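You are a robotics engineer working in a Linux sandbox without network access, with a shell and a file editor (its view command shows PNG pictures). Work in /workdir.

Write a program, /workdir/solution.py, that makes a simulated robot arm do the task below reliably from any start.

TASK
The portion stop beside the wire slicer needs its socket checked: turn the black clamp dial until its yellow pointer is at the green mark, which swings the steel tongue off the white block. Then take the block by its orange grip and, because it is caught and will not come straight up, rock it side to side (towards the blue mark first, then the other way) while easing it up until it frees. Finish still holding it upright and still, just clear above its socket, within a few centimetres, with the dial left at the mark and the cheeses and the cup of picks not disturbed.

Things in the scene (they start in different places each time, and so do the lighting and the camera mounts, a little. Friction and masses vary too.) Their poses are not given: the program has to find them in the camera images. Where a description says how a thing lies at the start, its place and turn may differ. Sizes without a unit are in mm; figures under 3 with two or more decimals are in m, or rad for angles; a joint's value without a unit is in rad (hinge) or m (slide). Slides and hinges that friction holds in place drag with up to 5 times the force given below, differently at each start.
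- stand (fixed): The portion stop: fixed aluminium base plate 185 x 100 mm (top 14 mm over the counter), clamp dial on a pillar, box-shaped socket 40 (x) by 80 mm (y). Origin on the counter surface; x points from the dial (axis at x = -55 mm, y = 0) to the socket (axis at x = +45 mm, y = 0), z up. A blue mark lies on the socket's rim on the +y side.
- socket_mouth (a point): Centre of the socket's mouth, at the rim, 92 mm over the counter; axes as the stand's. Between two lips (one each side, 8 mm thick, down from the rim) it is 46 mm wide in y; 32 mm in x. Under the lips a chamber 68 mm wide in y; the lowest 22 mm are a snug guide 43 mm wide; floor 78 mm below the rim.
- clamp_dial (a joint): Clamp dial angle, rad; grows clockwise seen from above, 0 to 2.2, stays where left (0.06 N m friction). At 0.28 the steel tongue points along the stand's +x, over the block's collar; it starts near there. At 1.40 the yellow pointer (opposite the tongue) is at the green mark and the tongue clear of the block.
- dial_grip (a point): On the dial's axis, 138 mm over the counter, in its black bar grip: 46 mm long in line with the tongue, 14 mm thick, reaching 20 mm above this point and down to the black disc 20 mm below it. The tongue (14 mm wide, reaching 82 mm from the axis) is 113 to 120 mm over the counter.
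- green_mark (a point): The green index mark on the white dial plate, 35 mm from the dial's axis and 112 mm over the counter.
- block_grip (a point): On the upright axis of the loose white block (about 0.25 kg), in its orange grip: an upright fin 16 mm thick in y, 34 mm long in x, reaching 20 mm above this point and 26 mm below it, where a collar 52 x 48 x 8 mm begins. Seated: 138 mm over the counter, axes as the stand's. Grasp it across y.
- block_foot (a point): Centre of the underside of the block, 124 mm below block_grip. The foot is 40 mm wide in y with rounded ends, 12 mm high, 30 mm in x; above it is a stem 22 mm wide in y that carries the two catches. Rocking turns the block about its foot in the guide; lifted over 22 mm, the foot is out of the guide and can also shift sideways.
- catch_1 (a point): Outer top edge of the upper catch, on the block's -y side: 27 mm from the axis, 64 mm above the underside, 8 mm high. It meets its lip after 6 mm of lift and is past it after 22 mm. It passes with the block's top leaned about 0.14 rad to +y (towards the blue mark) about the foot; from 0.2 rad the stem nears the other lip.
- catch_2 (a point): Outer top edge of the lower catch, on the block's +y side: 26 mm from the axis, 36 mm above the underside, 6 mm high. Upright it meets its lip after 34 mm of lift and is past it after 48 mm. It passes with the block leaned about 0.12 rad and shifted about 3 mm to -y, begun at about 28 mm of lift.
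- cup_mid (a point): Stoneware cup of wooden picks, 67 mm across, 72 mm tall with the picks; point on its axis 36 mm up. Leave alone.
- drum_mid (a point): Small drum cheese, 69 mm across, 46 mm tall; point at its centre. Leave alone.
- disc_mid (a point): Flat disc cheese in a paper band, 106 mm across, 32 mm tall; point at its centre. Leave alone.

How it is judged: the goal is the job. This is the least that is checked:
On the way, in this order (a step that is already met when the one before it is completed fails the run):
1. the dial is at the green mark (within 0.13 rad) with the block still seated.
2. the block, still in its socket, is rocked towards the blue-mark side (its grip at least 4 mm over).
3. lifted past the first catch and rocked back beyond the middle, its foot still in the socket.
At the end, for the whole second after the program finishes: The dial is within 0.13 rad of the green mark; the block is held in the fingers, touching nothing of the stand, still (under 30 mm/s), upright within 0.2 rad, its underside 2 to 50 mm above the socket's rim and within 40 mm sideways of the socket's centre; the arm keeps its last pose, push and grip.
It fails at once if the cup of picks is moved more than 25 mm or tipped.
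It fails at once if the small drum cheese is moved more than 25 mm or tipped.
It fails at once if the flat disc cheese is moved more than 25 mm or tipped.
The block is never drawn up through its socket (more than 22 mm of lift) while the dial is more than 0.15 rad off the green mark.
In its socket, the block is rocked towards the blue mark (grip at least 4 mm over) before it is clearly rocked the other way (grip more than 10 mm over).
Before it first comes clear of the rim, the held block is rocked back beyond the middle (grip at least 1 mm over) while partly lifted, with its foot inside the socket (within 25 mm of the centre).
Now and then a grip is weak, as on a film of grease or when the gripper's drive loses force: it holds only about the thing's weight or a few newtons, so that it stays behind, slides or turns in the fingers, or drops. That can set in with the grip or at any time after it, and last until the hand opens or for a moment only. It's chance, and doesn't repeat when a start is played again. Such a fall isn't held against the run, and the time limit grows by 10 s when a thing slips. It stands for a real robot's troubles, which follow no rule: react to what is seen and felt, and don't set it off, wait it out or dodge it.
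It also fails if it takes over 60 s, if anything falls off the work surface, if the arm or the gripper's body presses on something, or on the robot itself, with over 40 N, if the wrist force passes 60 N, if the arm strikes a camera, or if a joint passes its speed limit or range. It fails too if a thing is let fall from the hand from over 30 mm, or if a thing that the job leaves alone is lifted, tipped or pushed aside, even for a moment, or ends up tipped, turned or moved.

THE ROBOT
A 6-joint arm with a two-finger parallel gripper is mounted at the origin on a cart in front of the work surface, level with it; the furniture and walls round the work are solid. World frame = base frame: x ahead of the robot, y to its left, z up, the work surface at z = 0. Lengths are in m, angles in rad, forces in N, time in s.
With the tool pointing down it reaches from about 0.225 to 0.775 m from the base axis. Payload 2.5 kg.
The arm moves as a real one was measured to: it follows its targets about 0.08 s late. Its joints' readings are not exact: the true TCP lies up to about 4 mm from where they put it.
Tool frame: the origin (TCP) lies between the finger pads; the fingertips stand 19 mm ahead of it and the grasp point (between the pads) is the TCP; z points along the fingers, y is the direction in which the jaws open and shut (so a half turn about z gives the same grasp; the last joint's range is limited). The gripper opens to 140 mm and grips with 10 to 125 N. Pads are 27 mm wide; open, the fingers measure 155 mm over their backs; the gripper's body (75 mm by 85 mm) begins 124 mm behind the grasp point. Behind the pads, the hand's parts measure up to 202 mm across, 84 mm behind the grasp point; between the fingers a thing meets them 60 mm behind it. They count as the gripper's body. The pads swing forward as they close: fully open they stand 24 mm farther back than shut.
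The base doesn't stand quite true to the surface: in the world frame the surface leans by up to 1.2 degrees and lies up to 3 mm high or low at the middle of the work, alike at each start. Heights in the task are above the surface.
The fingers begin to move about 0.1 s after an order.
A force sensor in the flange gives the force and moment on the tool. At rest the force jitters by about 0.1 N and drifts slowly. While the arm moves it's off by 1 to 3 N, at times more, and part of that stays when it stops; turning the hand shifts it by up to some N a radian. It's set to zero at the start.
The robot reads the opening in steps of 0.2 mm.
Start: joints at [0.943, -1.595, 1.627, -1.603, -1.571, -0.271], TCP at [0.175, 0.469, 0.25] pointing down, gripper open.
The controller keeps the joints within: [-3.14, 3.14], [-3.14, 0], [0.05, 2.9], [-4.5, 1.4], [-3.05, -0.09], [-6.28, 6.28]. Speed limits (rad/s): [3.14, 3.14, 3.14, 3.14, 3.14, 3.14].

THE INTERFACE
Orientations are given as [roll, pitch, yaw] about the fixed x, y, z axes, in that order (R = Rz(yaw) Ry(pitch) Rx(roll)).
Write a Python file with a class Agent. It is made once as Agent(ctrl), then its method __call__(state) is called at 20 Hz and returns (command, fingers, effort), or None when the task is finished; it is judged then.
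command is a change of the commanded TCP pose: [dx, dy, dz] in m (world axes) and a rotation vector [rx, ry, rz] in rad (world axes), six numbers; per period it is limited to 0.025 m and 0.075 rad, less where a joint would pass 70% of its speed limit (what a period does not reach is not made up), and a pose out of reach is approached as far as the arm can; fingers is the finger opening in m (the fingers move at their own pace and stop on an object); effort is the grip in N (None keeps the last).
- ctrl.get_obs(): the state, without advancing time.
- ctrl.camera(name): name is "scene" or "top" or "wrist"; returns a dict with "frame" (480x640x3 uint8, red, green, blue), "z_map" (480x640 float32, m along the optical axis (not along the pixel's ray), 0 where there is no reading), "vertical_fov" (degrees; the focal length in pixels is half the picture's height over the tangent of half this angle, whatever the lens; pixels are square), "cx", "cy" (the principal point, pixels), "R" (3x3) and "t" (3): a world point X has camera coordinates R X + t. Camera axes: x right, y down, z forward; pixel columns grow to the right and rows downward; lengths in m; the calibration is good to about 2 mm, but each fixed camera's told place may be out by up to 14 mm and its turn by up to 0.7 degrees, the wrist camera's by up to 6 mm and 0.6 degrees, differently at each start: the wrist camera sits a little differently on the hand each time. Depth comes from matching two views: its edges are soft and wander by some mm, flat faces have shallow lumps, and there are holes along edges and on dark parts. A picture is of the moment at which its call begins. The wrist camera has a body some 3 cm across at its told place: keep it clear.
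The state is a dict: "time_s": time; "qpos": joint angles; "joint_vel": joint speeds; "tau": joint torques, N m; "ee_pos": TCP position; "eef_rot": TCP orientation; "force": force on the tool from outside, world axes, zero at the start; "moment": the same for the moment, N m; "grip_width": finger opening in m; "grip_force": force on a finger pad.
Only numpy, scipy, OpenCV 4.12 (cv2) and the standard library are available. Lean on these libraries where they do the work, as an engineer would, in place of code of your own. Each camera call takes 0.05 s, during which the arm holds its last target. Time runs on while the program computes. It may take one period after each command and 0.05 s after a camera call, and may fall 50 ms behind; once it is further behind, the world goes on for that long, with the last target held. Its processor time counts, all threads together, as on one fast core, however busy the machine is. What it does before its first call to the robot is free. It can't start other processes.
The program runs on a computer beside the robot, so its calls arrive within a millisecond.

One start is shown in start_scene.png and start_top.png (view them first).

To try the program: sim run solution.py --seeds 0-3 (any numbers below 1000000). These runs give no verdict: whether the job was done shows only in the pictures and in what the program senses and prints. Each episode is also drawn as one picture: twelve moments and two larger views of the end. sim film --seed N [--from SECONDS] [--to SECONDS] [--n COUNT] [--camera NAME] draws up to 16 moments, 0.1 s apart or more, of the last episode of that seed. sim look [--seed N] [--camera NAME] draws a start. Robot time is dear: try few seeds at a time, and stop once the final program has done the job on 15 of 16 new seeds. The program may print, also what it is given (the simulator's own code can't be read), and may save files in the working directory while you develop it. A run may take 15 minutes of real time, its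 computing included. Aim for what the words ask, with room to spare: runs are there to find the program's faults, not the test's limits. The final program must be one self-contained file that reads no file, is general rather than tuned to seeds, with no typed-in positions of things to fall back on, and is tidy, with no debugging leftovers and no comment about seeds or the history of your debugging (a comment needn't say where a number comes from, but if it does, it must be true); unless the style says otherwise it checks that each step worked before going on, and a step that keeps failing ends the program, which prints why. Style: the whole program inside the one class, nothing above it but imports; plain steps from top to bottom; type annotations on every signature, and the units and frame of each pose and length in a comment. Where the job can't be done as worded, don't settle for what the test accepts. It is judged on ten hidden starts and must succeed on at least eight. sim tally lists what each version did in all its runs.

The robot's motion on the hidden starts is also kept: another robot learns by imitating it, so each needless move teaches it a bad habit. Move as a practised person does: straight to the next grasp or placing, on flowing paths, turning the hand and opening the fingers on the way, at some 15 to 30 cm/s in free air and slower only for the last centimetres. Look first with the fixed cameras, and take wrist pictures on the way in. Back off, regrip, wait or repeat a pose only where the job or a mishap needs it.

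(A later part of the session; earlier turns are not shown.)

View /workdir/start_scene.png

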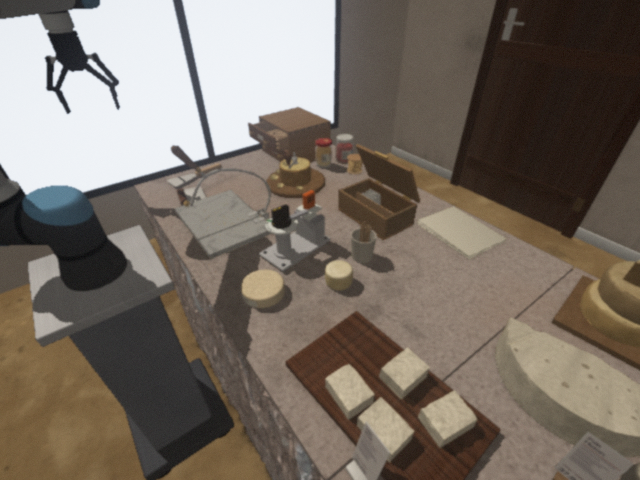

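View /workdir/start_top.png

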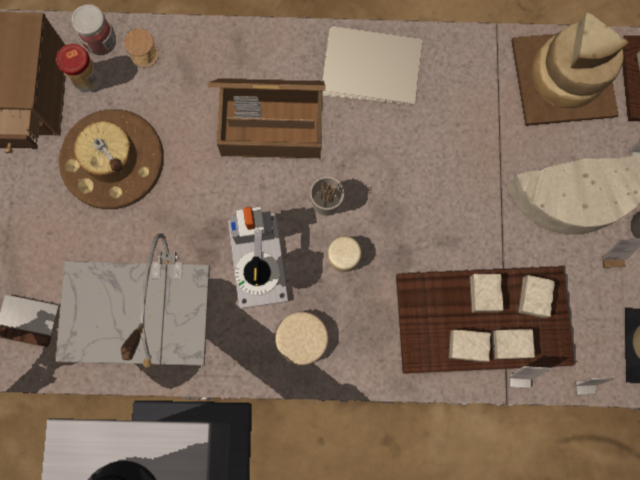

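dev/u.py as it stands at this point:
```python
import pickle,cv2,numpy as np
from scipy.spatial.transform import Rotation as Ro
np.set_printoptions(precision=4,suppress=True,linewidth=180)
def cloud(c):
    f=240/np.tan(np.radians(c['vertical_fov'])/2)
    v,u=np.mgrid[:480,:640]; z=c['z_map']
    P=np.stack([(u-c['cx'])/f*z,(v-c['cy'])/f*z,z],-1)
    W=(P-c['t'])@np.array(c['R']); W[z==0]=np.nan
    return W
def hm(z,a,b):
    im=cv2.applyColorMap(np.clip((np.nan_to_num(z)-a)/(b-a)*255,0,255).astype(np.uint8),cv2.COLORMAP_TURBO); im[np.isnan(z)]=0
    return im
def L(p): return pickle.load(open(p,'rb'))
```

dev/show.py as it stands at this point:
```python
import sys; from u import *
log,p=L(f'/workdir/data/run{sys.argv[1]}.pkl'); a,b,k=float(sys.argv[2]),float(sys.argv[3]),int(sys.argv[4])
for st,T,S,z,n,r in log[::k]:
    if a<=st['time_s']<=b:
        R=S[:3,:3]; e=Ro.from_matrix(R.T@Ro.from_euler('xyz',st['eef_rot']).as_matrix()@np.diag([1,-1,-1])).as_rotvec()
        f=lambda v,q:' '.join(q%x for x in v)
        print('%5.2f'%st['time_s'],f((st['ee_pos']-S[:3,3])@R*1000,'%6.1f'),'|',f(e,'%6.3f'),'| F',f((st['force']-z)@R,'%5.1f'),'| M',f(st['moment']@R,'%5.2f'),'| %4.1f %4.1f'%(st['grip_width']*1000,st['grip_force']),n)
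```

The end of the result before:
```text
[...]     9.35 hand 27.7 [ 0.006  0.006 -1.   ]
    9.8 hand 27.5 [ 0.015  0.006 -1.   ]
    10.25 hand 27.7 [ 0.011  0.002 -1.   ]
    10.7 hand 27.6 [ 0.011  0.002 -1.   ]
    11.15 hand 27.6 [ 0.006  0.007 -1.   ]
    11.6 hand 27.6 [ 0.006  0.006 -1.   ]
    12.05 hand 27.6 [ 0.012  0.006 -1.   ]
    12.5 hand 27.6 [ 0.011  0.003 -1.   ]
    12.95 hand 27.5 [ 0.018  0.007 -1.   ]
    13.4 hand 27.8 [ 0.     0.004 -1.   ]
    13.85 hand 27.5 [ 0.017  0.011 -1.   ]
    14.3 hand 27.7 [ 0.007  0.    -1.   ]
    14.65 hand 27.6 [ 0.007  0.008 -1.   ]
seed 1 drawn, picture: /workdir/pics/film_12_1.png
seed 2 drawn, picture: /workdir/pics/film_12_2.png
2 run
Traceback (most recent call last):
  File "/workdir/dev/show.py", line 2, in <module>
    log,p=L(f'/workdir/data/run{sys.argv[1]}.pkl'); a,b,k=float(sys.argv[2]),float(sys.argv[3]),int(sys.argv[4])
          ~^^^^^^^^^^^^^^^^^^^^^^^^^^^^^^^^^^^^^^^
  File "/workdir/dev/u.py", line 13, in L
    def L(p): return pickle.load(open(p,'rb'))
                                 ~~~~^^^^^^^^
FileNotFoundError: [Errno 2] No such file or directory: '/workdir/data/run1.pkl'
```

```bash
cd /workdir; python3 dev/show.py 2 3.4 20 1
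```

View /workdir/pics/film_12_2.png

```bash
cd /workdir/dev; cat > pics.py <<'E'
import sys; from u import *
log,p=L(f'/workdir/data/run{sys.argv[1]}.pkl')
idx=eval(sys.argv[2]); ims=[]
for i in idx:
    im=p[i][2]['frame'][...,::-1].copy(); cv2.putText(im,'%d t=%.2f'%(i,p[i][1]['time_s']),(10,25),0,.8,(0,0,255),2); ims.append(im)
while len(ims)%3: ims.append(ims[0]*0)
cv2.imwrite('/workdir/data/z.png',np.vstack([np.hstack(ims[i:i+3]) for i in range(0,len(ims),3)]))
E
python3 pics.py 2 "[2,3,4,5,11,17]"
```

View /workdir/data/z.png

```text
 3.45  -44.4    4.2  279.4 |  0.014 -0.002  0.034 | F  -2.3  -1.8   1.9 | M  0.03 -0.02 -0.04 | 45.1  0.0 set_dial/descend/glide
 3.50  -44.2    4.0  274.5 |  0.013 -0.004  0.035 | F  -1.7  -2.4   2.0 | M  0.05 -0.04 -0.02 | 45.1  0.0 set_dial/descend/glide
 3.55  -44.7    3.8  267.2 |  0.013 -0.004  0.037 | F  -1.4  -1.4   0.6 | M  0.05 -0.02 -0.04 | 45.1  0.0 set_dial/descend/glide
 3.60  -45.6    3.6  259.3 |  0.013 -0.003  0.041 | F  -1.7  -2.2   0.8 | M  0.04 -0.02 -0.03 | 45.1  0.0 set_dial/descend/glide
 3.65  -46.7    3.1  251.3 |  0.012 -0.003  0.047 | F  -1.7  -2.7  -0.2 | M  0.05 -0.02 -0.03 | 45.1  0.0 set_dial/descend/glide
 3.70  -48.0    2.7  243.4 |  0.011 -0.003  0.054 | F  -1.7  -2.6   0.6 | M  0.03 -0.00 -0.03 | 45.1  0.0 set_dial/descend/glide
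 3.75  -49.2    2.2  235.6 |  0.010 -0.002  0.062 | F  -2.9  -2.0   1.1 | M  0.03 -0.01 -0.04 | 45.1  0.0 set_dial/descend/glide
 3.80  -50.4    1.7  227.7 |  0.009 -0.002  0.071 | F  -2.1  -1.3   1.5 | M  0.03  0.01 -0.04 | 45.1  0.0 set_dial/descend/glide
 3.85  -51.5    1.3  219.8 |  0.008 -0.002  0.080 | F  -2.3  -2.0   1.8 | M  0.04  0.01 -0.01 | 45.1  0.0 set_dial/descend/glide
 3.90  -52.4    0.9  211.8 |  0.007 -0.002  0.089 | F  -2.3  -1.8   0.9 | M  0.03  0.00 -0.02 | 45.1  0.0 set_dial/descend/glide
 3.95  -53.2    0.7  203.9 |  0.005 -0.001  0.098 | F  -1.5  -1.5   0.6 | M  0.04  0.01 -0.03 | 45.1  0.0 set_dial/descend/glide
 4.00  -53.8    0.4  195.9 |  0.004 -0.001  0.107 | F  -1.4  -0.8   0.2 | M  0.06  0.01 -0.02 | 45.1  0.0 set_dial/descend/glide
 4.05  -54.2    0.3  187.9 |  0.003 -0.001  0.116 | F   0.1  -2.3  -0.6 | M  0.05  0.01 -0.02 | 45.1  0.0 set_dial/descend/glide
 4.10  -54.6    0.2  180.2 |  0.002 -0.000  0.123 | F  -1.3  -2.5  -0.4 | M  0.06  0.00 -0.01 | 45.1  0.0 set_dial/descend/glide
 4.15  -54.8    0.1  173.1 |  0.002 -0.000  0.129 | F  -2.8  -2.4  -0.3 | M  0.06  0.00 -0.02 | 45.1  0.0 set_dial/descend/glide
 4.20  -54.9    0.1  166.7 |  0.001  0.000  0.134 | F  -2.7  -1.7   0.3 | M  0.05 -0.01 -0.04 | 45.1  0.0 set_dial/descend/glide
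 4.25  -55.0    0.1  161.2 |  0.001  0.000  0.137 | F  -1.4  -1.6  -0.3 | M  0.06  0.00 -0.01 | 45.1  0.0 set_dial/descend/glide
 4.30  -55.1    0.1  156.4 |  0.001  0.000  0.139 | F  -1.0  -1.7  -0.4 | M  0.05  0.00 -0.01 | 45.1  0.0 set_dial/descend/glide
 4.35  -55.1    0.1  152.5 |  0.000  0.000  0.140 | F  -1.7  -1.7  -0.5 | M  0.05  0.00 -0.02 | 45.1  0.0 set_dial/descend/glide
 4.40  -55.1    0.1  149.4 |  0.000  0.000  0.141 | F  -1.4  -1.6  -0.3 | M  0.06 -0.01 -0.02 | 45.1  0.0 set_dial/descend/glide
 4.45  -55.1    0.1  147.3 |  0.000  0.000  0.141 | F  -1.7  -1.0  -0.1 | M  0.05 -0.01 -0.02 | 45.1  0.0 set_dial/grip/settle
 4.50  -55.1    0.1  146.3 |  0.000  0.000  0.141 | F  -2.1  -0.9   0.2 | M  0.05 -0.01 -0.03 | 45.1  0.0 set_dial/grip/settle
 4.55  -55.1    0.0  146.0 |  0.000  0.000  0.141 | F  -1.6  -1.4   0.4 | M  0.05 -0.01 -0.02 | 45.1  0.0 set_dial/grip/settle
 4.60  -55.0    0.0  145.9 |  0.000  0.000  0.141 | F   0.0   0.0   0.0 | M  0.05 -0.01 -0.03 | 35.2  0.0 set_dial/grip
 4.65  -55.0    0.0  146.0 |  0.000  0.000  0.141 | F   0.3  -0.0  -0.1 | M  0.05  0.00 -0.02 | 22.8  0.0 set_dial/grip
 4.70  -55.0    0.7  146.0 |  0.002 -0.000  0.141 | F  -4.9   8.4   7.2 | M  2.40  1.71  0.04 | 13.6 18.0 set_dial/grip
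 4.75  -55.1    0.7  146.2 |  0.001 -0.000  0.141 | F  -3.1   6.0   6.0 | M  2.09  1.01  0.01 | 12.7 46.4 set_dial/grip
 4.80  -55.1    0.8  146.2 |  0.001 -0.000  0.141 | F  -2.3   5.3   5.4 | M  1.88  0.80 -0.00 | 12.7 46.3 set_dial/grip
 4.85  -55.1    0.8  146.2 |  0.001 -0.000  0.141 | F  -1.5   4.9   4.6 | M  1.73  0.62  0.00 | 12.7 46.2 set_dial/grip
 4.90  -55.1    0.8  146.2 |  0.001 -0.000  0.141 | F  -1.4   4.4   4.2 | M  1.58  0.49  0.01 | 12.7 46.2 set_dial/grip
 4.95  -55.1    0.8  146.2 |  0.001 -0.000  0.141 | F  -1.2   4.1   4.0 | M  1.46  0.42  0.01 | 12.7 46.2 set_dial/turn
 5.00  -55.1    0.8  146.2 |  0.001 -0.000  0.141 | F  -0.9   3.9   3.6 | M  1.37  0.38  0.07 | 12.7 46.2 set_dial/turn
 5.05  -55.1    0.8  146.2 |  0.001 -0.000  0.137 | F  -1.2   3.6   3.8 | M  1.35  0.37  0.22 | 12.7 46.2 set_dial/turn
 5.10  -55.1    0.9  146.2 |  0.001 -0.000  0.128 | F  -0.4   3.4   3.2 | M  1.37  0.39  0.22 | 12.7 46.2 set_dial/turn
 5.15  -55.1    0.9  146.2 |  0.001 -0.000  0.111 | F  -1.3   3.0   3.7 | M  1.39  0.41  0.22 | 12.7 46.2 set_dial/turn
 5.20  -55.1    0.9  146.2 |  0.001 -0.000  0.088 | F  -1.5   3.7   3.3 | M  1.43  0.42  0.22 | 12.7 46.2 set_dial/turn
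 5.25  -55.1    0.9  146.2 |  0.001 -0.000  0.059 | F  -1.6   4.0   4.0 | M  1.49  0.44  0.21 | 12.7 46.2 set_dial/turn
 5.30  -55.1    0.9  146.2 |  0.001 -0.000  0.023 | F  -2.2   4.4   3.4 | M  1.54  0.46  0.23 | 12.7 46.2 set_dial/turn
 5.35  -55.1    0.9  146.2 |  0.001 -0.000 -0.017 | F  -2.4   4.2   4.1 | M  1.60  0.47  0.21 | 12.7 46.3 set_dial/turn
 5.40  -55.1    1.0  146.2 |  0.001 -0.000 -0.062 | F  -2.6   5.1   4.5 | M  1.66  0.50  0.22 | 12.7 46.3 set_dial/turn
 5.45  -55.1    1.0  146.2 |  0.001 -0.000 -0.112 | F  -2.2   4.3   3.8 | M  1.75  0.51  0.22 | 12.7 46.3 set_dial/turn
 5.50  -55.1    1.0  146.2 |  0.001 -0.000 -0.165 | F  -3.1   4.3   4.2 | M  1.81  0.50  0.23 | 12.7 46.3 set_dial/turn
 5.55  -55.1    1.0  146.2 |  0.001 -0.000 -0.221 | F  -2.7   4.9   4.6 | M  1.88  0.50  0.24 | 12.7 46.3 set_dial/turn
 5.60  -55.1    1.1  146.2 |  0.001 -0.000 -0.279 | F  -2.6   6.1   4.6 | M  1.95  0.49  0.23 | 12.7 46.3 set_dial/turn
 5.65  -55.1    1.1  146.2 |  0.001 -0.000 -0.340 | F  -2.4   6.0   4.0 | M  2.00  0.44  0.22 | 12.7 46.3 set_dial/turn
 5.70  -55.1    1.2  146.2 |  0.001 -0.000 -0.401 | F  -1.4   5.8   4.8 | M  2.01  0.38  0.24 | 12.7 46.3 set_dial/turn
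 5.75  -55.1    1.2  146.2 |  0.001 -0.000 -0.464 | F  -1.5   5.4   4.0 | M  2.04  0.30  0.23 | 12.7 46.3 set_dial/turn
 5.80  -55.1    1.2  146.2 |  0.001 -0.000 -0.527 | F  -1.6   6.0   4.1 | M  2.08  0.24  0.24 | 12.7 46.3 set_dial/turn
 5.85  -55.1    1.3  146.2 |  0.001 -0.000 -0.589 | F  -1.7   5.5   4.1 | M  2.12  0.18  0.23 | 12.7 46.3 set_dial/turn
 5.90  -55.1    1.3  146.2 |  0.001 -0.000 -0.651 | F  -1.5   6.2   4.1 | M  2.14  0.10  0.22 | 12.7 46.3 set_dial/turn
 5.95  -55.1    1.3  146.2 |  0.002 -0.000 -0.711 | F  -1.5   6.5   3.2 | M  2.17  0.02  0.23 | 12.7 46.3 set_dial/turn
 6.00  -55.0    1.4  146.2 |  0.002 -0.000 -0.769 | F  -1.0   6.4   3.4 | M  2.18 -0.06  0.24 | 12.7 46.2 set_dial/turn
 6.05  -55.0    1.4  146.2 |  0.002 -0.000 -0.824 | F  -2.0   6.6   4.2 | M  2.17 -0.16  0.23 | 12.7 46.2 set_dial/turn
 6.10  -55.0    1.4  146.2 |  0.002 -0.000 -0.876 | F  -0.8   6.9   2.8 | M  2.14 -0.26  0.24 | 12.7 46.2 set_dial/turn
 6.15  -55.0    1.5  146.2 |  0.002 -0.000 -0.925 | F  -0.4   7.3   2.8 | M  2.10 -0.36  0.23 | 12.7 46.2 set_dial/turn
 6.20  -55.0    1.5  146.2 |  0.002 -0.000 -0.969 | F   0.7   7.0   2.5 | M  2.06 -0.45  0.23 | 12.7 46.1 set_dial/turn
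 6.25  -55.0    1.5  146.2 |  0.002 -0.000 -1.009 | F   0.9   5.7   2.4 | M  2.01 -0.53  0.23 | 12.7 46.1 set_dial/turn
 6.30  -54.9    1.6  146.2 |  0.002 -0.000 -1.043 | F   1.7   5.8   2.0 | M  1.96 -0.58  0.24 | 12.7 46.1 set_dial/turn
 6.35  -54.9    1.6  146.2 |  0.002 -0.000 -1.071 | F   0.3   6.7   2.2 | M  1.94 -0.62  0.24 | 12.7 46.1 set_dial/turn
 6.40  -54.9    1.6  146.2 |  0.002 -0.000 -1.093 | F   0.3   5.7   2.0 | M  1.89 -0.64  0.23 | 12.7 46.1 set_dial/turn
 6.45  -54.9    1.6  146.2 |  0.002 -0.000 -1.108 | F   0.5   5.9   2.4 | M  1.85 -0.67  0.23 | 12.7 46.1 set_dial/turn/settle
 6.50  -54.9    1.6  146.2 |  0.002 -0.000 -1.115 | F   0.2   5.3   1.6 | M  1.83 -0.68  0.23 | 12.7 46.1 set_dial/turn/settle
 6.55  -54.9    1.6  146.2 |  0.002 -0.000 -1.118 | F   0.5   5.7   1.8 | M  1.83 -0.69  0.23 | 12.7 46.1 set_dial/turn/settle
 6.60  -54.9    1.6  146.2 |  0.002 -0.000 -1.119 | F  -0.0   5.3   1.8 | M  1.83 -0.69  0.22 | 12.7 46.1 set_dial/release
 6.70  -54.9    1.6  146.2 |  0.002 -0.000 -1.119 | F   0.4   5.6   1.9 | M  1.83 -0.68  0.24 | 12.7 46.1 set_dial/release
 6.75  -54.9    1.6  146.2 |  0.002 -0.000 -1.119 | F   0.2   5.7   1.9 | M  1.82 -0.68  0.23 | 12.7 46.1 set_dial/release
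 6.80  -55.2    1.2  146.0 |  0.000  0.000 -1.120 | F  -2.0   0.7  -1.1 | M  0.05 -0.02 -0.01 | 22.5  0.0 set_dial/release
 6.85  -55.3    1.0  146.0 |  0.000  0.000 -1.120 | F  -2.1   0.3  -0.5 | M  0.04 -0.02 -0.01 | 35.0  0.0 free_block/glide
 6.90  -55.3    1.0  146.1 | -0.000  0.000 -1.120 | F  -2.4   0.6  -1.1 | M  0.06 -0.02 -0.00 | 44.4  0.0 free_block/glide
 6.95  -55.3    1.0  146.8 | -0.000  0.000 -1.120 | F  -2.3   0.8  -1.4 | M  0.05 -0.01 -0.01 | 45.1  0.0 free_block/glide
 7.00  -55.3    1.0  148.6 | -0.000  0.001 -1.118 | F  -1.9   0.6  -1.2 | M  0.06  0.01 -0.01 | 45.1  0.0 free_block/glide
 7.05  -55.0    1.0  151.4 | -0.000  0.001 -1.113 | F  -2.5   0.9  -1.4 | M  0.05  0.01 -0.01 | 45.1  0.0 free_block/glide
 7.10  -54.4    1.0  155.3 | -0.000  0.001 -1.102 | F  -2.8   0.8  -1.1 | M  0.05  0.04 -0.01 | 45.1  0.0 free_block/glide
 7.15  -53.1    1.0  160.2 | -0.000  0.001 -1.083 | F  -1.5   1.3  -0.3 | M  0.05  0.04 -0.02 | 45.1  0.0 free_block/glide
 7.20  -51.1    0.9  165.4 | -0.000  0.000 -1.054 | F  -2.8   0.5  -0.8 | M  0.06  0.01 -0.02 | 45.1  0.0 free_block/glide
 7.25  -48.5    0.8  170.5 | -0.000 -0.000 -1.017 | F  -3.0   0.0  -0.1 | M  0.05  0.01 -0.02 | 45.1  0.0 free_block/glide
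 7.30  -45.4    0.8  175.2 | -0.000 -0.000 -0.974 | F  -1.7   0.5   0.0 | M  0.06  0.02 -0.01 | 45.1  0.0 free_block/glide
 7.35  -41.8    0.8  179.6 | -0.000 -0.000 -0.924 | F  -3.6   0.9  -0.8 | M  0.06  0.01 -0.04 | 45.1  0.0 free_block/glide
 7.40  -37.7    0.7  183.5 | -0.000 -0.000 -0.869 | F  -2.7   0.4  -0.7 | M  0.05  0.01 -0.02 | 45.1  0.0 free_block/glide
 7.45  -33.3    0.7  187.1 | -0.000 -0.000 -0.809 | F  -1.9  -0.2  -0.9 | M  0.06 -0.01 -0.03 | 45.1  0.0 free_block/glide
 7.50  -28.7    0.6  190.3 | -0.000 -0.000 -0.746 | F  -1.6   0.4  -0.9 | M  0.05 -0.01 -0.02 | 45.1  0.0 free_block/glide
 7.55  -23.8    0.6  193.1 | -0.000 -0.000 -0.681 | F  -1.7  -0.2  -0.0 | M  0.07  0.00 -0.03 | 45.1  0.0 free_block/glide
 7.60  -18.6    0.5  195.5 | -0.000 -0.000 -0.614 | F  -1.1  -0.3   0.2 | M  0.06 -0.00 -0.03 | 45.1  0.0 free_block/glide
 7.65  -13.4    0.5  197.6 | -0.000 -0.000 -0.546 | F  -1.6  -0.9  -0.7 | M  0.08 -0.00 -0.02 | 45.1  0.0 free_block/glide
 7.70   -8.0    0.4  199.3 | -0.000 -0.000 -0.479 | F  -1.4   0.3  -1.2 | M  0.07 -0.01 -0.02 | 45.1  0.0 free_block/glide
 7.75   -2.5    0.4  200.7 | -0.000 -0.000 -0.412 | F  -1.3  -0.3  -1.7 | M  0.07 -0.01 -0.03 | 45.1  0.0 free_block/glide
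 7.80    3.1    0.3  201.7 | -0.000 -0.000 -0.348 | F  -2.0  -0.6  -0.1 | M  0.06 -0.01 -0.04 | 45.1  0.0 free_block/glide
 7.85    8.7    0.3  202.3 | -0.000 -0.000 -0.286 | F  -2.1  -1.8  -0.9 | M  0.06 -0.01 -0.03 | 45.1  0.0 free_block/glide
 7.90   14.4    0.2  202.4 | -0.000 -0.000 -0.229 | F  -2.2  -2.2  -0.5 | M  0.07 -0.01 -0.04 | 45.1  0.0 free_block/glide
 7.95   20.1    0.2  202.1 | -0.000 -0.000 -0.176 | F  -1.8  -1.4  -0.3 | M  0.06 -0.02 -0.04 | 45.1  0.0 free_block/glide
 8.00   25.7    0.1  201.3 | -0.000 -0.000 -0.128 | F  -0.6  -0.5   0.5 | M  0.06 -0.03 -0.02 | 45.1  0.0 free_block/glide
 8.05   31.0    0.1  199.7 | -0.000 -0.000 -0.087 | F  -0.7   0.3   0.6 | M  0.06 -0.05 -0.03 | 45.1  0.0 free_block/glide
 8.10   35.8    0.0  197.5 | -0.000 -0.000 -0.055 | F   0.7  -0.8   1.4 | M  0.05 -0.09 -0.03 | 45.1  0.0 free_block/glide
 8.15   39.6    0.0  194.6 | -0.000 -0.000 -0.032 | F   0.5  -1.3  -0.0 | M  0.07 -0.09 -0.01 | 45.1  0.0 free_block/glide
 8.20   42.3   -0.0  191.3 | -0.000 -0.000 -0.016 | F   0.4  -0.5  -0.3 | M  0.06 -0.10 -0.03 | 45.1  0.0 free_block/glide
 8.25   43.9    0.0  188.0 | -0.000 -0.000 -0.007 | F  -0.4  -0.2  -0.5 | M  0.06 -0.10 -0.03 | 45.1  0.0 free_block/glide
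 8.30   44.6    0.0  184.9 |  0.000  0.000 -0.002 | F  -0.5   0.0  -1.6 | M  0.06 -0.05 -0.02 | 45.1  0.0 free_block/descend/glide
 8.40   45.0    0.0  182.3 |  0.000  0.000 -0.000 | F  -0.2  -0.3   1.2 | M  0.05  0.01 -0.03 | 45.1  0.0 free_block/descend/glide
 8.45   45.6   -0.0  179.0 | -0.001 -0.001 -0.000 | F   0.8  -1.0   0.8 | M  0.03  0.02 -0.01 | 45.1  0.0 free_block/descend/glide
 8.50   46.1    0.3  173.0 | -0.000 -0.001 -0.000 | F   0.2  -1.4  -0.7 | M  0.07  0.00 -0.03 | 45.1  0.0 free_block/descend/glide
 8.55   46.7    0.7  166.3 | -0.000 -0.000 -0.000 | F  -0.0  -0.2  -1.5 | M  0.08 -0.02 -0.04 | 45.1  0.0 free_block/descend/glide
 8.60   47.1    1.0  160.2 |  0.000  0.000  0.000 | F   0.5  -0.4  -1.7 | M  0.08 -0.02 -0.02 | 45.1  0.0 free_block/descend/glide
 8.65   47.3    1.2  154.9 |  0.000  0.000  0.000 | F   0.3  -0.8  -0.9 | M  0.07 -0.01 -0.02 | 45.1  0.0 free_block/descend/glide
 8.70   47.5    1.3  150.4 |  0.000  0.000  0.000 | F  -0.2  -0.6  -1.3 | M  0.07 -0.02 -0.03 | 45.1  0.0 free_block/descend/glide
 8.75   47.5    1.3  146.7 |  0.000  0.000  0.000 | F   0.3  -0.5  -2.0 | M  0.07  0.01 -0.02 | 45.1  0.0 free_block/descend/glide
 8.80   47.5    1.3  144.0 |  0.000  0.001 -0.000 | F   0.4  -1.0  -0.8 | M  0.07  0.00 -0.01 | 45.1  0.0 free_block/descend/glide
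 8.85   47.5    1.3  142.2 |  0.000  0.000 -0.000 | F  -0.3  -0.5  -0.8 | M  0.04 -0.01 -0.02 | 45.1  0.0 free_block/grip/settle
 8.90   47.5    1.4  141.5 |  0.000  0.001 -0.000 | F   0.1  -0.1  -0.9 | M  0.06  0.01 -0.03 | 45.1  0.0 free_block/grip/settle
 8.95   47.6    1.3  141.4 |  0.000  0.000 -0.000 | F   0.1  -0.3  -0.7 | M  0.07 -0.01 -0.04 | 45.1  0.0 free_block/grip/settle
 9.00   47.6    1.3  141.4 |  0.000  0.000 -0.000 | F   0.0   0.0   0.0 | M  0.05 -0.02 -0.02 | 35.2  0.0 free_block/grip
 9.05   47.6    1.3  141.4 |  0.000  0.000  0.000 | F   0.2  -0.2   0.0 | M  0.06  0.00 -0.03 | 22.8  0.0 free_block/grip
 9.10   47.7    1.3  141.5 | -0.000 -0.000 -0.000 | F  -0.2   1.8   0.1 | M  0.76 -0.08 -0.03 | 15.4 20.5 free_block/grip
 9.15   47.7    1.3  141.6 | -0.000 -0.000  0.000 | F   0.3  -0.5   0.6 | M  0.07 -0.08 -0.03 | 14.7 49.7 free_block/grip
 9.20   47.7    1.3  141.6 | -0.000 -0.000  0.000 | F  -0.2  -0.0   1.2 | M  0.12 -0.08 -0.03 | 14.7 49.8 free_block/grip
 9.25   47.7    1.3  141.6 | -0.000 -0.000  0.000 | F   0.0  -0.2   1.1 | M  0.12 -0.07 -0.01 | 14.7 49.8 free_block/grip
 9.30   47.7    1.3  141.6 | -0.000 -0.000  0.000 | F  -0.1  -0.2   0.9 | M  0.12 -0.08 -0.03 | 14.7 49.8 free_block/grip
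 9.35   47.7    1.3  141.6 | -0.000 -0.000  0.000 | F  -0.0   0.0   0.9 | M  0.12 -0.07 -0.03 | 14.7 49.8 free_block
 9.45   47.7    1.3  141.6 | -0.000 -0.000  0.000 | F  -0.3  -0.0   0.7 | M  0.10 -0.06 -0.03 | 14.7 49.8 free_block
 9.50   47.7    1.4  141.6 | -0.001 -0.000 -0.000 | F   0.1  -0.6   0.6 | M  0.21 -0.07 -0.03 | 14.7 49.7 free_block
 9.55   47.7    1.9  141.6 | -0.006 -0.000 -0.000 | F  -0.2  -0.4   0.2 | M  0.23 -0.12 -0.03 | 14.7 49.7 free_block
 9.60   47.7    2.8  141.8 | -0.013 -0.000 -0.000 | F   0.2  -0.8  -1.0 | M  0.14 -0.19 -0.03 | 14.7 49.6 free_block
 9.65   47.6    3.8  141.9 | -0.021  0.000 -0.000 | F   0.3  -0.7  -0.9 | M  0.08 -0.08 -0.03 | 14.7 49.5 free_block
 9.70   47.5    4.8  142.0 | -0.029  0.000 -0.000 | F  -0.1  -0.5  -1.9 | M  0.13 -0.02 -0.03 | 14.7 49.5 free_block
 9.75   47.5    5.8  142.2 | -0.037  0.001 -0.000 | F  -0.2  -0.5  -2.1 | M  0.16 -0.01 -0.02 | 14.7 49.5 free_block
 9.80   47.5    6.8  142.4 | -0.045  0.001 -0.000 | F  -0.5  -0.7  -2.4 | M  0.21 -0.02 -0.03 | 14.7 49.5 free_block
 9.90   47.5    8.3  142.7 | -0.056  0.001  0.000 | F  -0.6  -1.0  -2.9 | M  0.17 -0.02 -0.02 | 14.7 49.5 free_block
 9.95   47.5    8.9  142.9 | -0.063  0.001 -0.000 | F  -0.7  -0.9  -3.0 | M  0.17 -0.02 -0.04 | 14.7 49.5 free_block
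10.00   47.5    9.8  143.1 | -0.071  0.001 -0.000 | F  -0.8  -0.8  -1.9 | M  0.24 -0.02 -0.01 | 14.7 49.5 free_block
10.05   47.5   10.9  143.3 | -0.080  0.001 -0.000 | F  -0.4  -0.4  -1.7 | M  0.27 -0.02 -0.02 | 14.7 49.5 free_block
10.10   47.5   12.1  143.5 | -0.090  0.001 -0.000 | F  -0.1  -0.5  -3.0 | M  0.32 -0.02 -0.02 | 14.7 49.5 free_block
10.15   47.5   13.3  143.7 | -0.099  0.001 -0.000 | F  -0.5  -0.6  -2.9 | M  0.37 -0.02 -0.02 | 14.7 49.5 free_block
10.20   47.5   14.5  143.9 | -0.109  0.001  0.000 | F  -0.6  -0.7  -2.3 | M  0.41 -0.02 -0.02 | 14.7 49.5 free_block
10.25   47.5   15.5  144.2 | -0.117  0.001  0.000 | F  -0.3  -1.0  -2.6 | M  0.45 -0.02 -0.03 | 14.7 49.5 free_block
10.35   47.5   16.7  144.7 | -0.126  0.001  0.000 | F  -0.6  -0.4  -2.8 | M  0.43 -0.03 -0.03 | 14.7 49.5 free_block
10.40   47.5   16.9  145.0 | -0.128  0.001  0.000 | F  -0.8  -0.4  -2.7 | M  0.44 -0.03 -0.02 | 14.7 49.5 free_block
10.45   47.4   17.2  145.7 | -0.130  0.001  0.000 | F  -0.4  -0.3  -2.8 | M  0.45 -0.02 -0.03 | 14.7 49.5 free_block
10.50   47.5   17.3  146.7 | -0.132  0.001  0.000 | F  -0.8  -0.5  -2.8 | M  0.46 -0.03 -0.03 | 14.7 49.5 free_block
10.55   47.5   17.5  148.0 | -0.134  0.001  0.000 | F  -0.5  -0.2  -2.8 | M  0.46 -0.01 -0.03 | 14.7 49.5 free_block
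10.60   47.5   17.6  149.7 | -0.135  0.001  0.000 | F  -0.7  -0.4  -2.6 | M  0.46 -0.02 -0.02 | 14.7 49.5 free_block
10.65   47.5   17.8  151.4 | -0.136  0.001  0.000 | F   0.0   0.4  -2.7 | M  0.46 -0.01 -0.02 | 14.7 49.5 free_block
10.70   47.5   17.9  153.3 | -0.137  0.001  0.000 | F   0.0   1.2  -2.3 | M  0.45 -0.02 -0.01 | 14.7 49.5 free_block
10.80   47.6   18.0  155.9 | -0.139  0.000  0.000 | F  -0.4  -0.4  -2.2 | M  0.46 -0.02 -0.01 | 14.7 49.5 free_block
10.85   47.5   18.1  157.0 | -0.139  0.001  0.000 | F  -0.4  -0.8  -2.6 | M  0.48 -0.01 -0.03 | 14.7 49.5 free_block
10.90   47.5   18.1  158.3 | -0.139  0.001  0.000 | F  -0.1  -0.4  -1.9 | M  0.46 -0.00 -0.01 | 14.7 49.5 free_block
10.95   47.5   18.1  159.5 | -0.139  0.000  0.000 | F   0.0  -0.3  -2.4 | M  0.50 -0.03 -0.02 | 14.7 49.5 free_block
11.00   47.5   18.0  160.5 | -0.138  0.000  0.000 | F  -0.1   0.1  -2.5 | M  0.54 -0.01 -0.01 | 14.7 49.5 free_block
11.05   47.5   17.5  161.4 | -0.134  0.001  0.000 | F  -0.4   0.5  -2.1 | M  0.53 -0.01 -0.01 | 14.7 49.5 free_block
11.10   47.5   16.7  162.3 | -0.127  0.001  0.000 | F  -0.8   0.4  -2.2 | M  0.50 -0.02 -0.03 | 14.7 49.5 free_block
11.15   47.5   15.5  163.2 | -0.117  0.001  0.000 | F  -0.8   0.9  -2.7 | M  0.46 -0.02 -0.02 | 14.7 49.5 free_block
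11.25   47.5   13.1  164.4 | -0.102  0.000 -0.000 | F  -1.2   0.9  -2.4 | M  0.49 -0.03 -0.03 | 14.7 49.5 free_block
11.30   47.5   12.1  164.8 | -0.091  0.001  0.000 | F  -0.8   0.9  -1.9 | M  0.43  0.00 -0.03 | 14.7 49.5 free_block
11.35   47.5   10.4  165.5 | -0.078  0.001  0.000 | F  -0.9  -0.1  -2.8 | M  0.34 -0.02 -0.03 | 14.7 49.5 free_block
11.40   47.5    8.4  166.2 | -0.063  0.001  0.000 | F  -0.6  -0.2  -1.9 | M  0.25 -0.01 -0.03 | 14.7 49.4 free_block
11.45   47.5    6.3  166.8 | -0.048  0.001  0.000 | F  -0.7  -0.4  -2.1 | M  0.20 -0.02 -0.04 | 14.7 49.4 free_block
11.50   47.5    4.2  167.4 | -0.033  0.001  0.000 | F  -0.5  -0.6  -2.7 | M  0.15  0.00 -0.03 | 14.7 49.4 free_block
11.55   47.5    2.3  168.0 | -0.018  0.001  0.000 | F  -0.6  -0.3  -2.2 | M  0.09 -0.01 -0.04 | 14.7 49.4 free_block
11.60   47.5    0.5  168.5 | -0.005  0.001 -0.000 | F  -0.9   0.0  -2.7 | M  0.07 -0.01 -0.04 | 14.7 49.4 free_block
11.70   47.5   -2.1  169.1 |  0.013  0.001 -0.000 | F  -0.3   0.7  -2.6 | M  0.18 -0.03 -0.03 | 14.7 49.5 free_block
11.75   47.5   -3.1  169.4 |  0.024  0.001  0.000 | F   0.1   1.2  -2.1 | M  0.12 -0.01 -0.03 | 14.7 49.5 free_block
11.80   47.5   -4.9  169.7 |  0.038  0.001  0.000 | F  -0.8   0.4  -1.6 | M -0.00 -0.01 -0.02 | 14.7 49.4 free_block
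11.85   47.5   -7.1  169.9 |  0.053  0.001  0.000 | F   0.2  -0.4  -2.1 | M -0.07 -0.01 -0.03 | 14.7 49.4 free_block
11.90   47.5   -9.2  170.1 |  0.069  0.001  0.000 | F  -0.6  -0.5  -1.9 | M -0.15 -0.01 -0.03 | 14.7 49.4 free_block
11.95   47.5  -11.3  170.3 |  0.083  0.001  0.000 | F  -0.2  -0.4  -1.4 | M -0.21 -0.01 -0.03 | 14.7 49.4 free_block
12.00   47.5  -13.1  170.5 |  0.096  0.001 -0.000 | F  -0.0  -0.8  -2.2 | M -0.28 -0.00 -0.03 | 14.7 49.5 free_block
12.05   47.5  -14.6  170.8 |  0.107  0.001 -0.000 | F   0.1  -0.8  -2.8 | M -0.32 -0.00 -0.03 | 14.7 49.5 free_block
12.15   47.5  -16.2  171.2 |  0.117  0.001 -0.001 | F  -0.5   0.2  -3.1 | M -0.28 -0.01 -0.03 | 14.7 49.5 free_block
12.20   47.5  -16.3  171.6 |  0.119  0.001 -0.000 | F  -0.5  -0.4  -3.2 | M -0.29 -0.00 -0.04 | 14.7 49.5 free_block
12.25   47.5  -16.4  172.3 |  0.120  0.001 -0.000 | F  -0.1  -0.1  -3.3 | M -0.28 -0.00 -0.04 | 14.7 49.5 free_block
12.30   47.5  -16.4  173.3 |  0.120  0.001 -0.000 | F  -0.2  -0.1  -2.9 | M -0.27 -0.00 -0.03 | 14.7 49.5 free_block
12.35   47.5  -16.4  174.5 |  0.120  0.001 -0.000 | F   0.1  -0.2  -2.9 | M -0.26 -0.00 -0.02 | 14.7 49.5 free_block
12.40   47.5  -16.4  176.0 |  0.120  0.001 -0.000 | F  -0.4  -0.1  -2.6 | M -0.27  0.00 -0.02 | 14.7 49.5 free_block
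12.45   47.5  -16.4  177.6 |  0.120  0.001 -0.000 | F  -0.3  -0.3  -2.9 | M -0.27 -0.02 -0.03 | 14.7 49.5 free_block
12.50   47.5  -16.4  179.3 |  0.120  0.001 -0.000 | F   0.2  -1.0  -3.4 | M -0.25 -0.00 -0.03 | 14.7 49.5 free_block
12.60   47.6  -16.5  181.8 |  0.120  0.000  0.000 | F  -0.7  -1.0  -3.7 | M -0.28 -0.01 -0.03 | 14.7 49.5 free_block
12.65   47.5  -16.5  182.8 |  0.120  0.001 -0.000 | F  -0.7  -0.8  -2.9 | M -0.27 -0.00 -0.04 | 14.7 49.5 free_block
12.70   47.5  -16.5  184.3 |  0.120  0.001 -0.000 | F  -0.3  -1.3  -2.2 | M -0.27 -0.02 -0.03 | 14.7 49.5 free_block
12.75   47.5  -16.5  185.8 |  0.120  0.001 -0.000 | F  -0.2  -0.4  -2.6 | M -0.31 -0.01 -0.04 | 14.7 49.5 free_block
12.80   47.5  -16.3  187.1 |  0.118  0.001 -0.000 | F  -0.6  -0.7  -2.9 | M -0.35 -0.02 -0.03 | 14.7 49.5 free_block
12.85   47.5  -15.7  188.3 |  0.113  0.001 -0.000 | F  -1.1  -0.9  -2.0 | M -0.36 -0.00 -0.03 | 14.7 49.5 free_block
12.90   47.5  -14.5  189.5 |  0.104  0.001 -0.000 | F  -0.9  -0.9  -3.1 | M -0.31  0.00 -0.03 | 14.7 49.5 free_block
12.95   47.5  -12.8  190.7 |  0.093  0.001 -0.000 | F   0.2  -1.2  -2.6 | M -0.25  0.00 -0.03 | 14.7 49.5 free_block
13.05   47.6   -9.7  192.5 |  0.075  0.000  0.000 | F  -0.2  -1.0  -3.1 | M -0.31  0.00 -0.03 | 14.7 49.5 free_block
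13.10   47.5   -8.4  193.2 |  0.064  0.001 -0.000 | F  -0.2  -0.9  -2.7 | M -0.23 -0.01 -0.03 | 14.7 49.5 free_block
13.15   47.5   -6.4  194.2 |  0.051  0.001 -0.000 | F  -0.1  -0.7  -2.2 | M -0.08 -0.01 -0.04 | 14.7 49.5 free_block
13.20   47.5   -4.2  195.3 |  0.037  0.001 -0.000 | F  -0.6  -0.4  -3.1 | M -0.00 -0.02 -0.04 | 14.7 49.5 free_block
13.25   47.5   -2.2  196.5 |  0.025  0.001  0.000 | F  -1.0   0.8  -1.9 | M  0.06 -0.02 -0.03 | 14.7 49.5 free_block
13.30   47.5   -0.5  197.8 |  0.014  0.001  0.000 | F  -1.1   0.8  -2.2 | M  0.14 -0.01 -0.02 | 14.7 49.5 free_block
13.35   47.5    0.7  199.2 |  0.006  0.001  0.000 | F  -0.3   0.3  -3.5 | M  0.17  0.00 -0.02 | 14.7 49.5 free_block
13.40   47.5    1.4  200.7 |  0.002  0.001  0.000 | F  -0.3  -0.3  -2.6 | M  0.16 -0.02 -0.03 | 14.7 49.5 free_block
13.50   47.6    1.5  203.2 |  0.000  0.000  0.000 | F  -0.6  -0.5  -3.0 | M  0.08 -0.02 -0.03 | 14.7 49.5 free_block
13.55   47.5    1.5  204.6 |  0.000  0.001  0.000 | F  -1.1  -0.3  -3.5 | M  0.07 -0.01 -0.03 | 14.7 49.5 free_block
13.60   47.5    1.4  206.9 |  0.000  0.001  0.000 | F  -0.7  -0.8  -3.2 | M  0.07 -0.01 -0.03 | 14.7 49.5 free_block
13.65   47.5    1.4  209.7 |  0.000  0.001  0.000 | F   0.2   0.1  -2.6 | M  0.06 -0.01 -0.02 | 14.7 49.5 free_block
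13.70   47.5    1.4  212.6 |  0.000  0.001  0.000 | F  -0.2  -0.8  -3.1 | M  0.07 -0.01 -0.02 | 14.7 49.5 free_block
13.75   47.5    1.4  215.7 |  0.000  0.001  0.000 | F  -0.3  -0.3  -3.2 | M  0.07 -0.01 -0.02 | 14.7 49.5 free_block
13.80   47.5    1.4  218.7 |  0.000  0.001  0.000 | F  -0.2  -0.6  -2.8 | M  0.07 -0.02 -0.02 | 14.7 49.5 free_block
13.85   47.6    1.4  221.7 |  0.000  0.000  0.000 | F   0.1  -0.9  -2.8 | M  0.07 -0.01 -0.01 | 14.7 49.5 free_block
13.95   47.6    1.3  225.6 |  0.000  0.000  0.000 | F  -0.5  -0.1  -3.2 | M  0.07 -0.02 -0.04 | 14.7 49.5 free_block
14.00   47.5    1.4  227.1 |  0.000  0.001  0.000 | F  -0.8  -0.7  -3.4 | M  0.08 -0.01 -0.03 | 14.7 49.5 free_block
14.05   47.5    1.4  228.9 |  0.000  0.001  0.000 | F  -0.3   0.1  -2.5 | M  0.07 -0.03 -0.03 | 14.7 49.5 free_block
14.10   47.6    1.3  230.6 |  0.000  0.000  0.000 | F   0.1  -0.1  -2.4 | M  0.07 -0.02 -0.03 | 14.7 49.5 free_block
14.15   47.6    1.3  231.9 |  0.000  0.000  0.000 | F  -0.0   0.1  -2.3 | M  0.06 -0.01 -0.02 | 14.7 49.5 free_block
14.20   47.6    1.4  233.0 |  0.000  0.000  0.000 | F  -0.3  -0.3  -2.5 | M  0.07  0.00 -0.03 | 14.7 49.5 free_block
14.25   47.6    1.4  234.0 |  0.000  0.000  0.000 | F  -0.2   0.0  -2.7 | M  0.07 -0.01 -0.02 | 14.7 49.5 free_block
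14.30   47.6    1.4  234.9 |  0.000  0.000  0.000 | F  -0.3   0.5  -2.5 | M  0.06 -0.02 -0.03 | 14.7 49.5 free_block
14.40   47.6    1.3  236.1 |  0.000  0.000  0.000 | F  -0.3  -0.2  -2.8 | M  0.07 -0.02 -0.04 | 14.7 49.5 free_block
14.45   47.5    1.4  236.4 |  0.000  0.001  0.000 | F  -0.4   0.0  -2.7 | M  0.07 -0.01 -0.02 | 14.7 49.5 free_block
14.50   47.5    1.4  236.8 |  0.000  0.001  0.000 | F  -0.3  -0.4  -2.6 | M  0.08 -0.01 -0.03 | 14.7 49.5 free_block/settle
14.55   47.6    1.4  237.1 |  0.000  0.000  0.000 | F  -0.6  -0.1  -2.8 | M  0.06 -0.01 -0.04 | 14.7 49.5 free_block/settle
14.60   47.6    1.3  237.2 |  0.000  0.000  0.000 | F  -0.4   0.1  -2.5 | M  0.07 -0.02 -0.03 | 14.7 49.5 free_block/settle
14.65   47.5    1.4  237.2 |  0.000  0.001  0.000 | F  -0.2  -0.0  -2.5 | M  0.07 -0.02 -0.03 | 14.7 49.5
```

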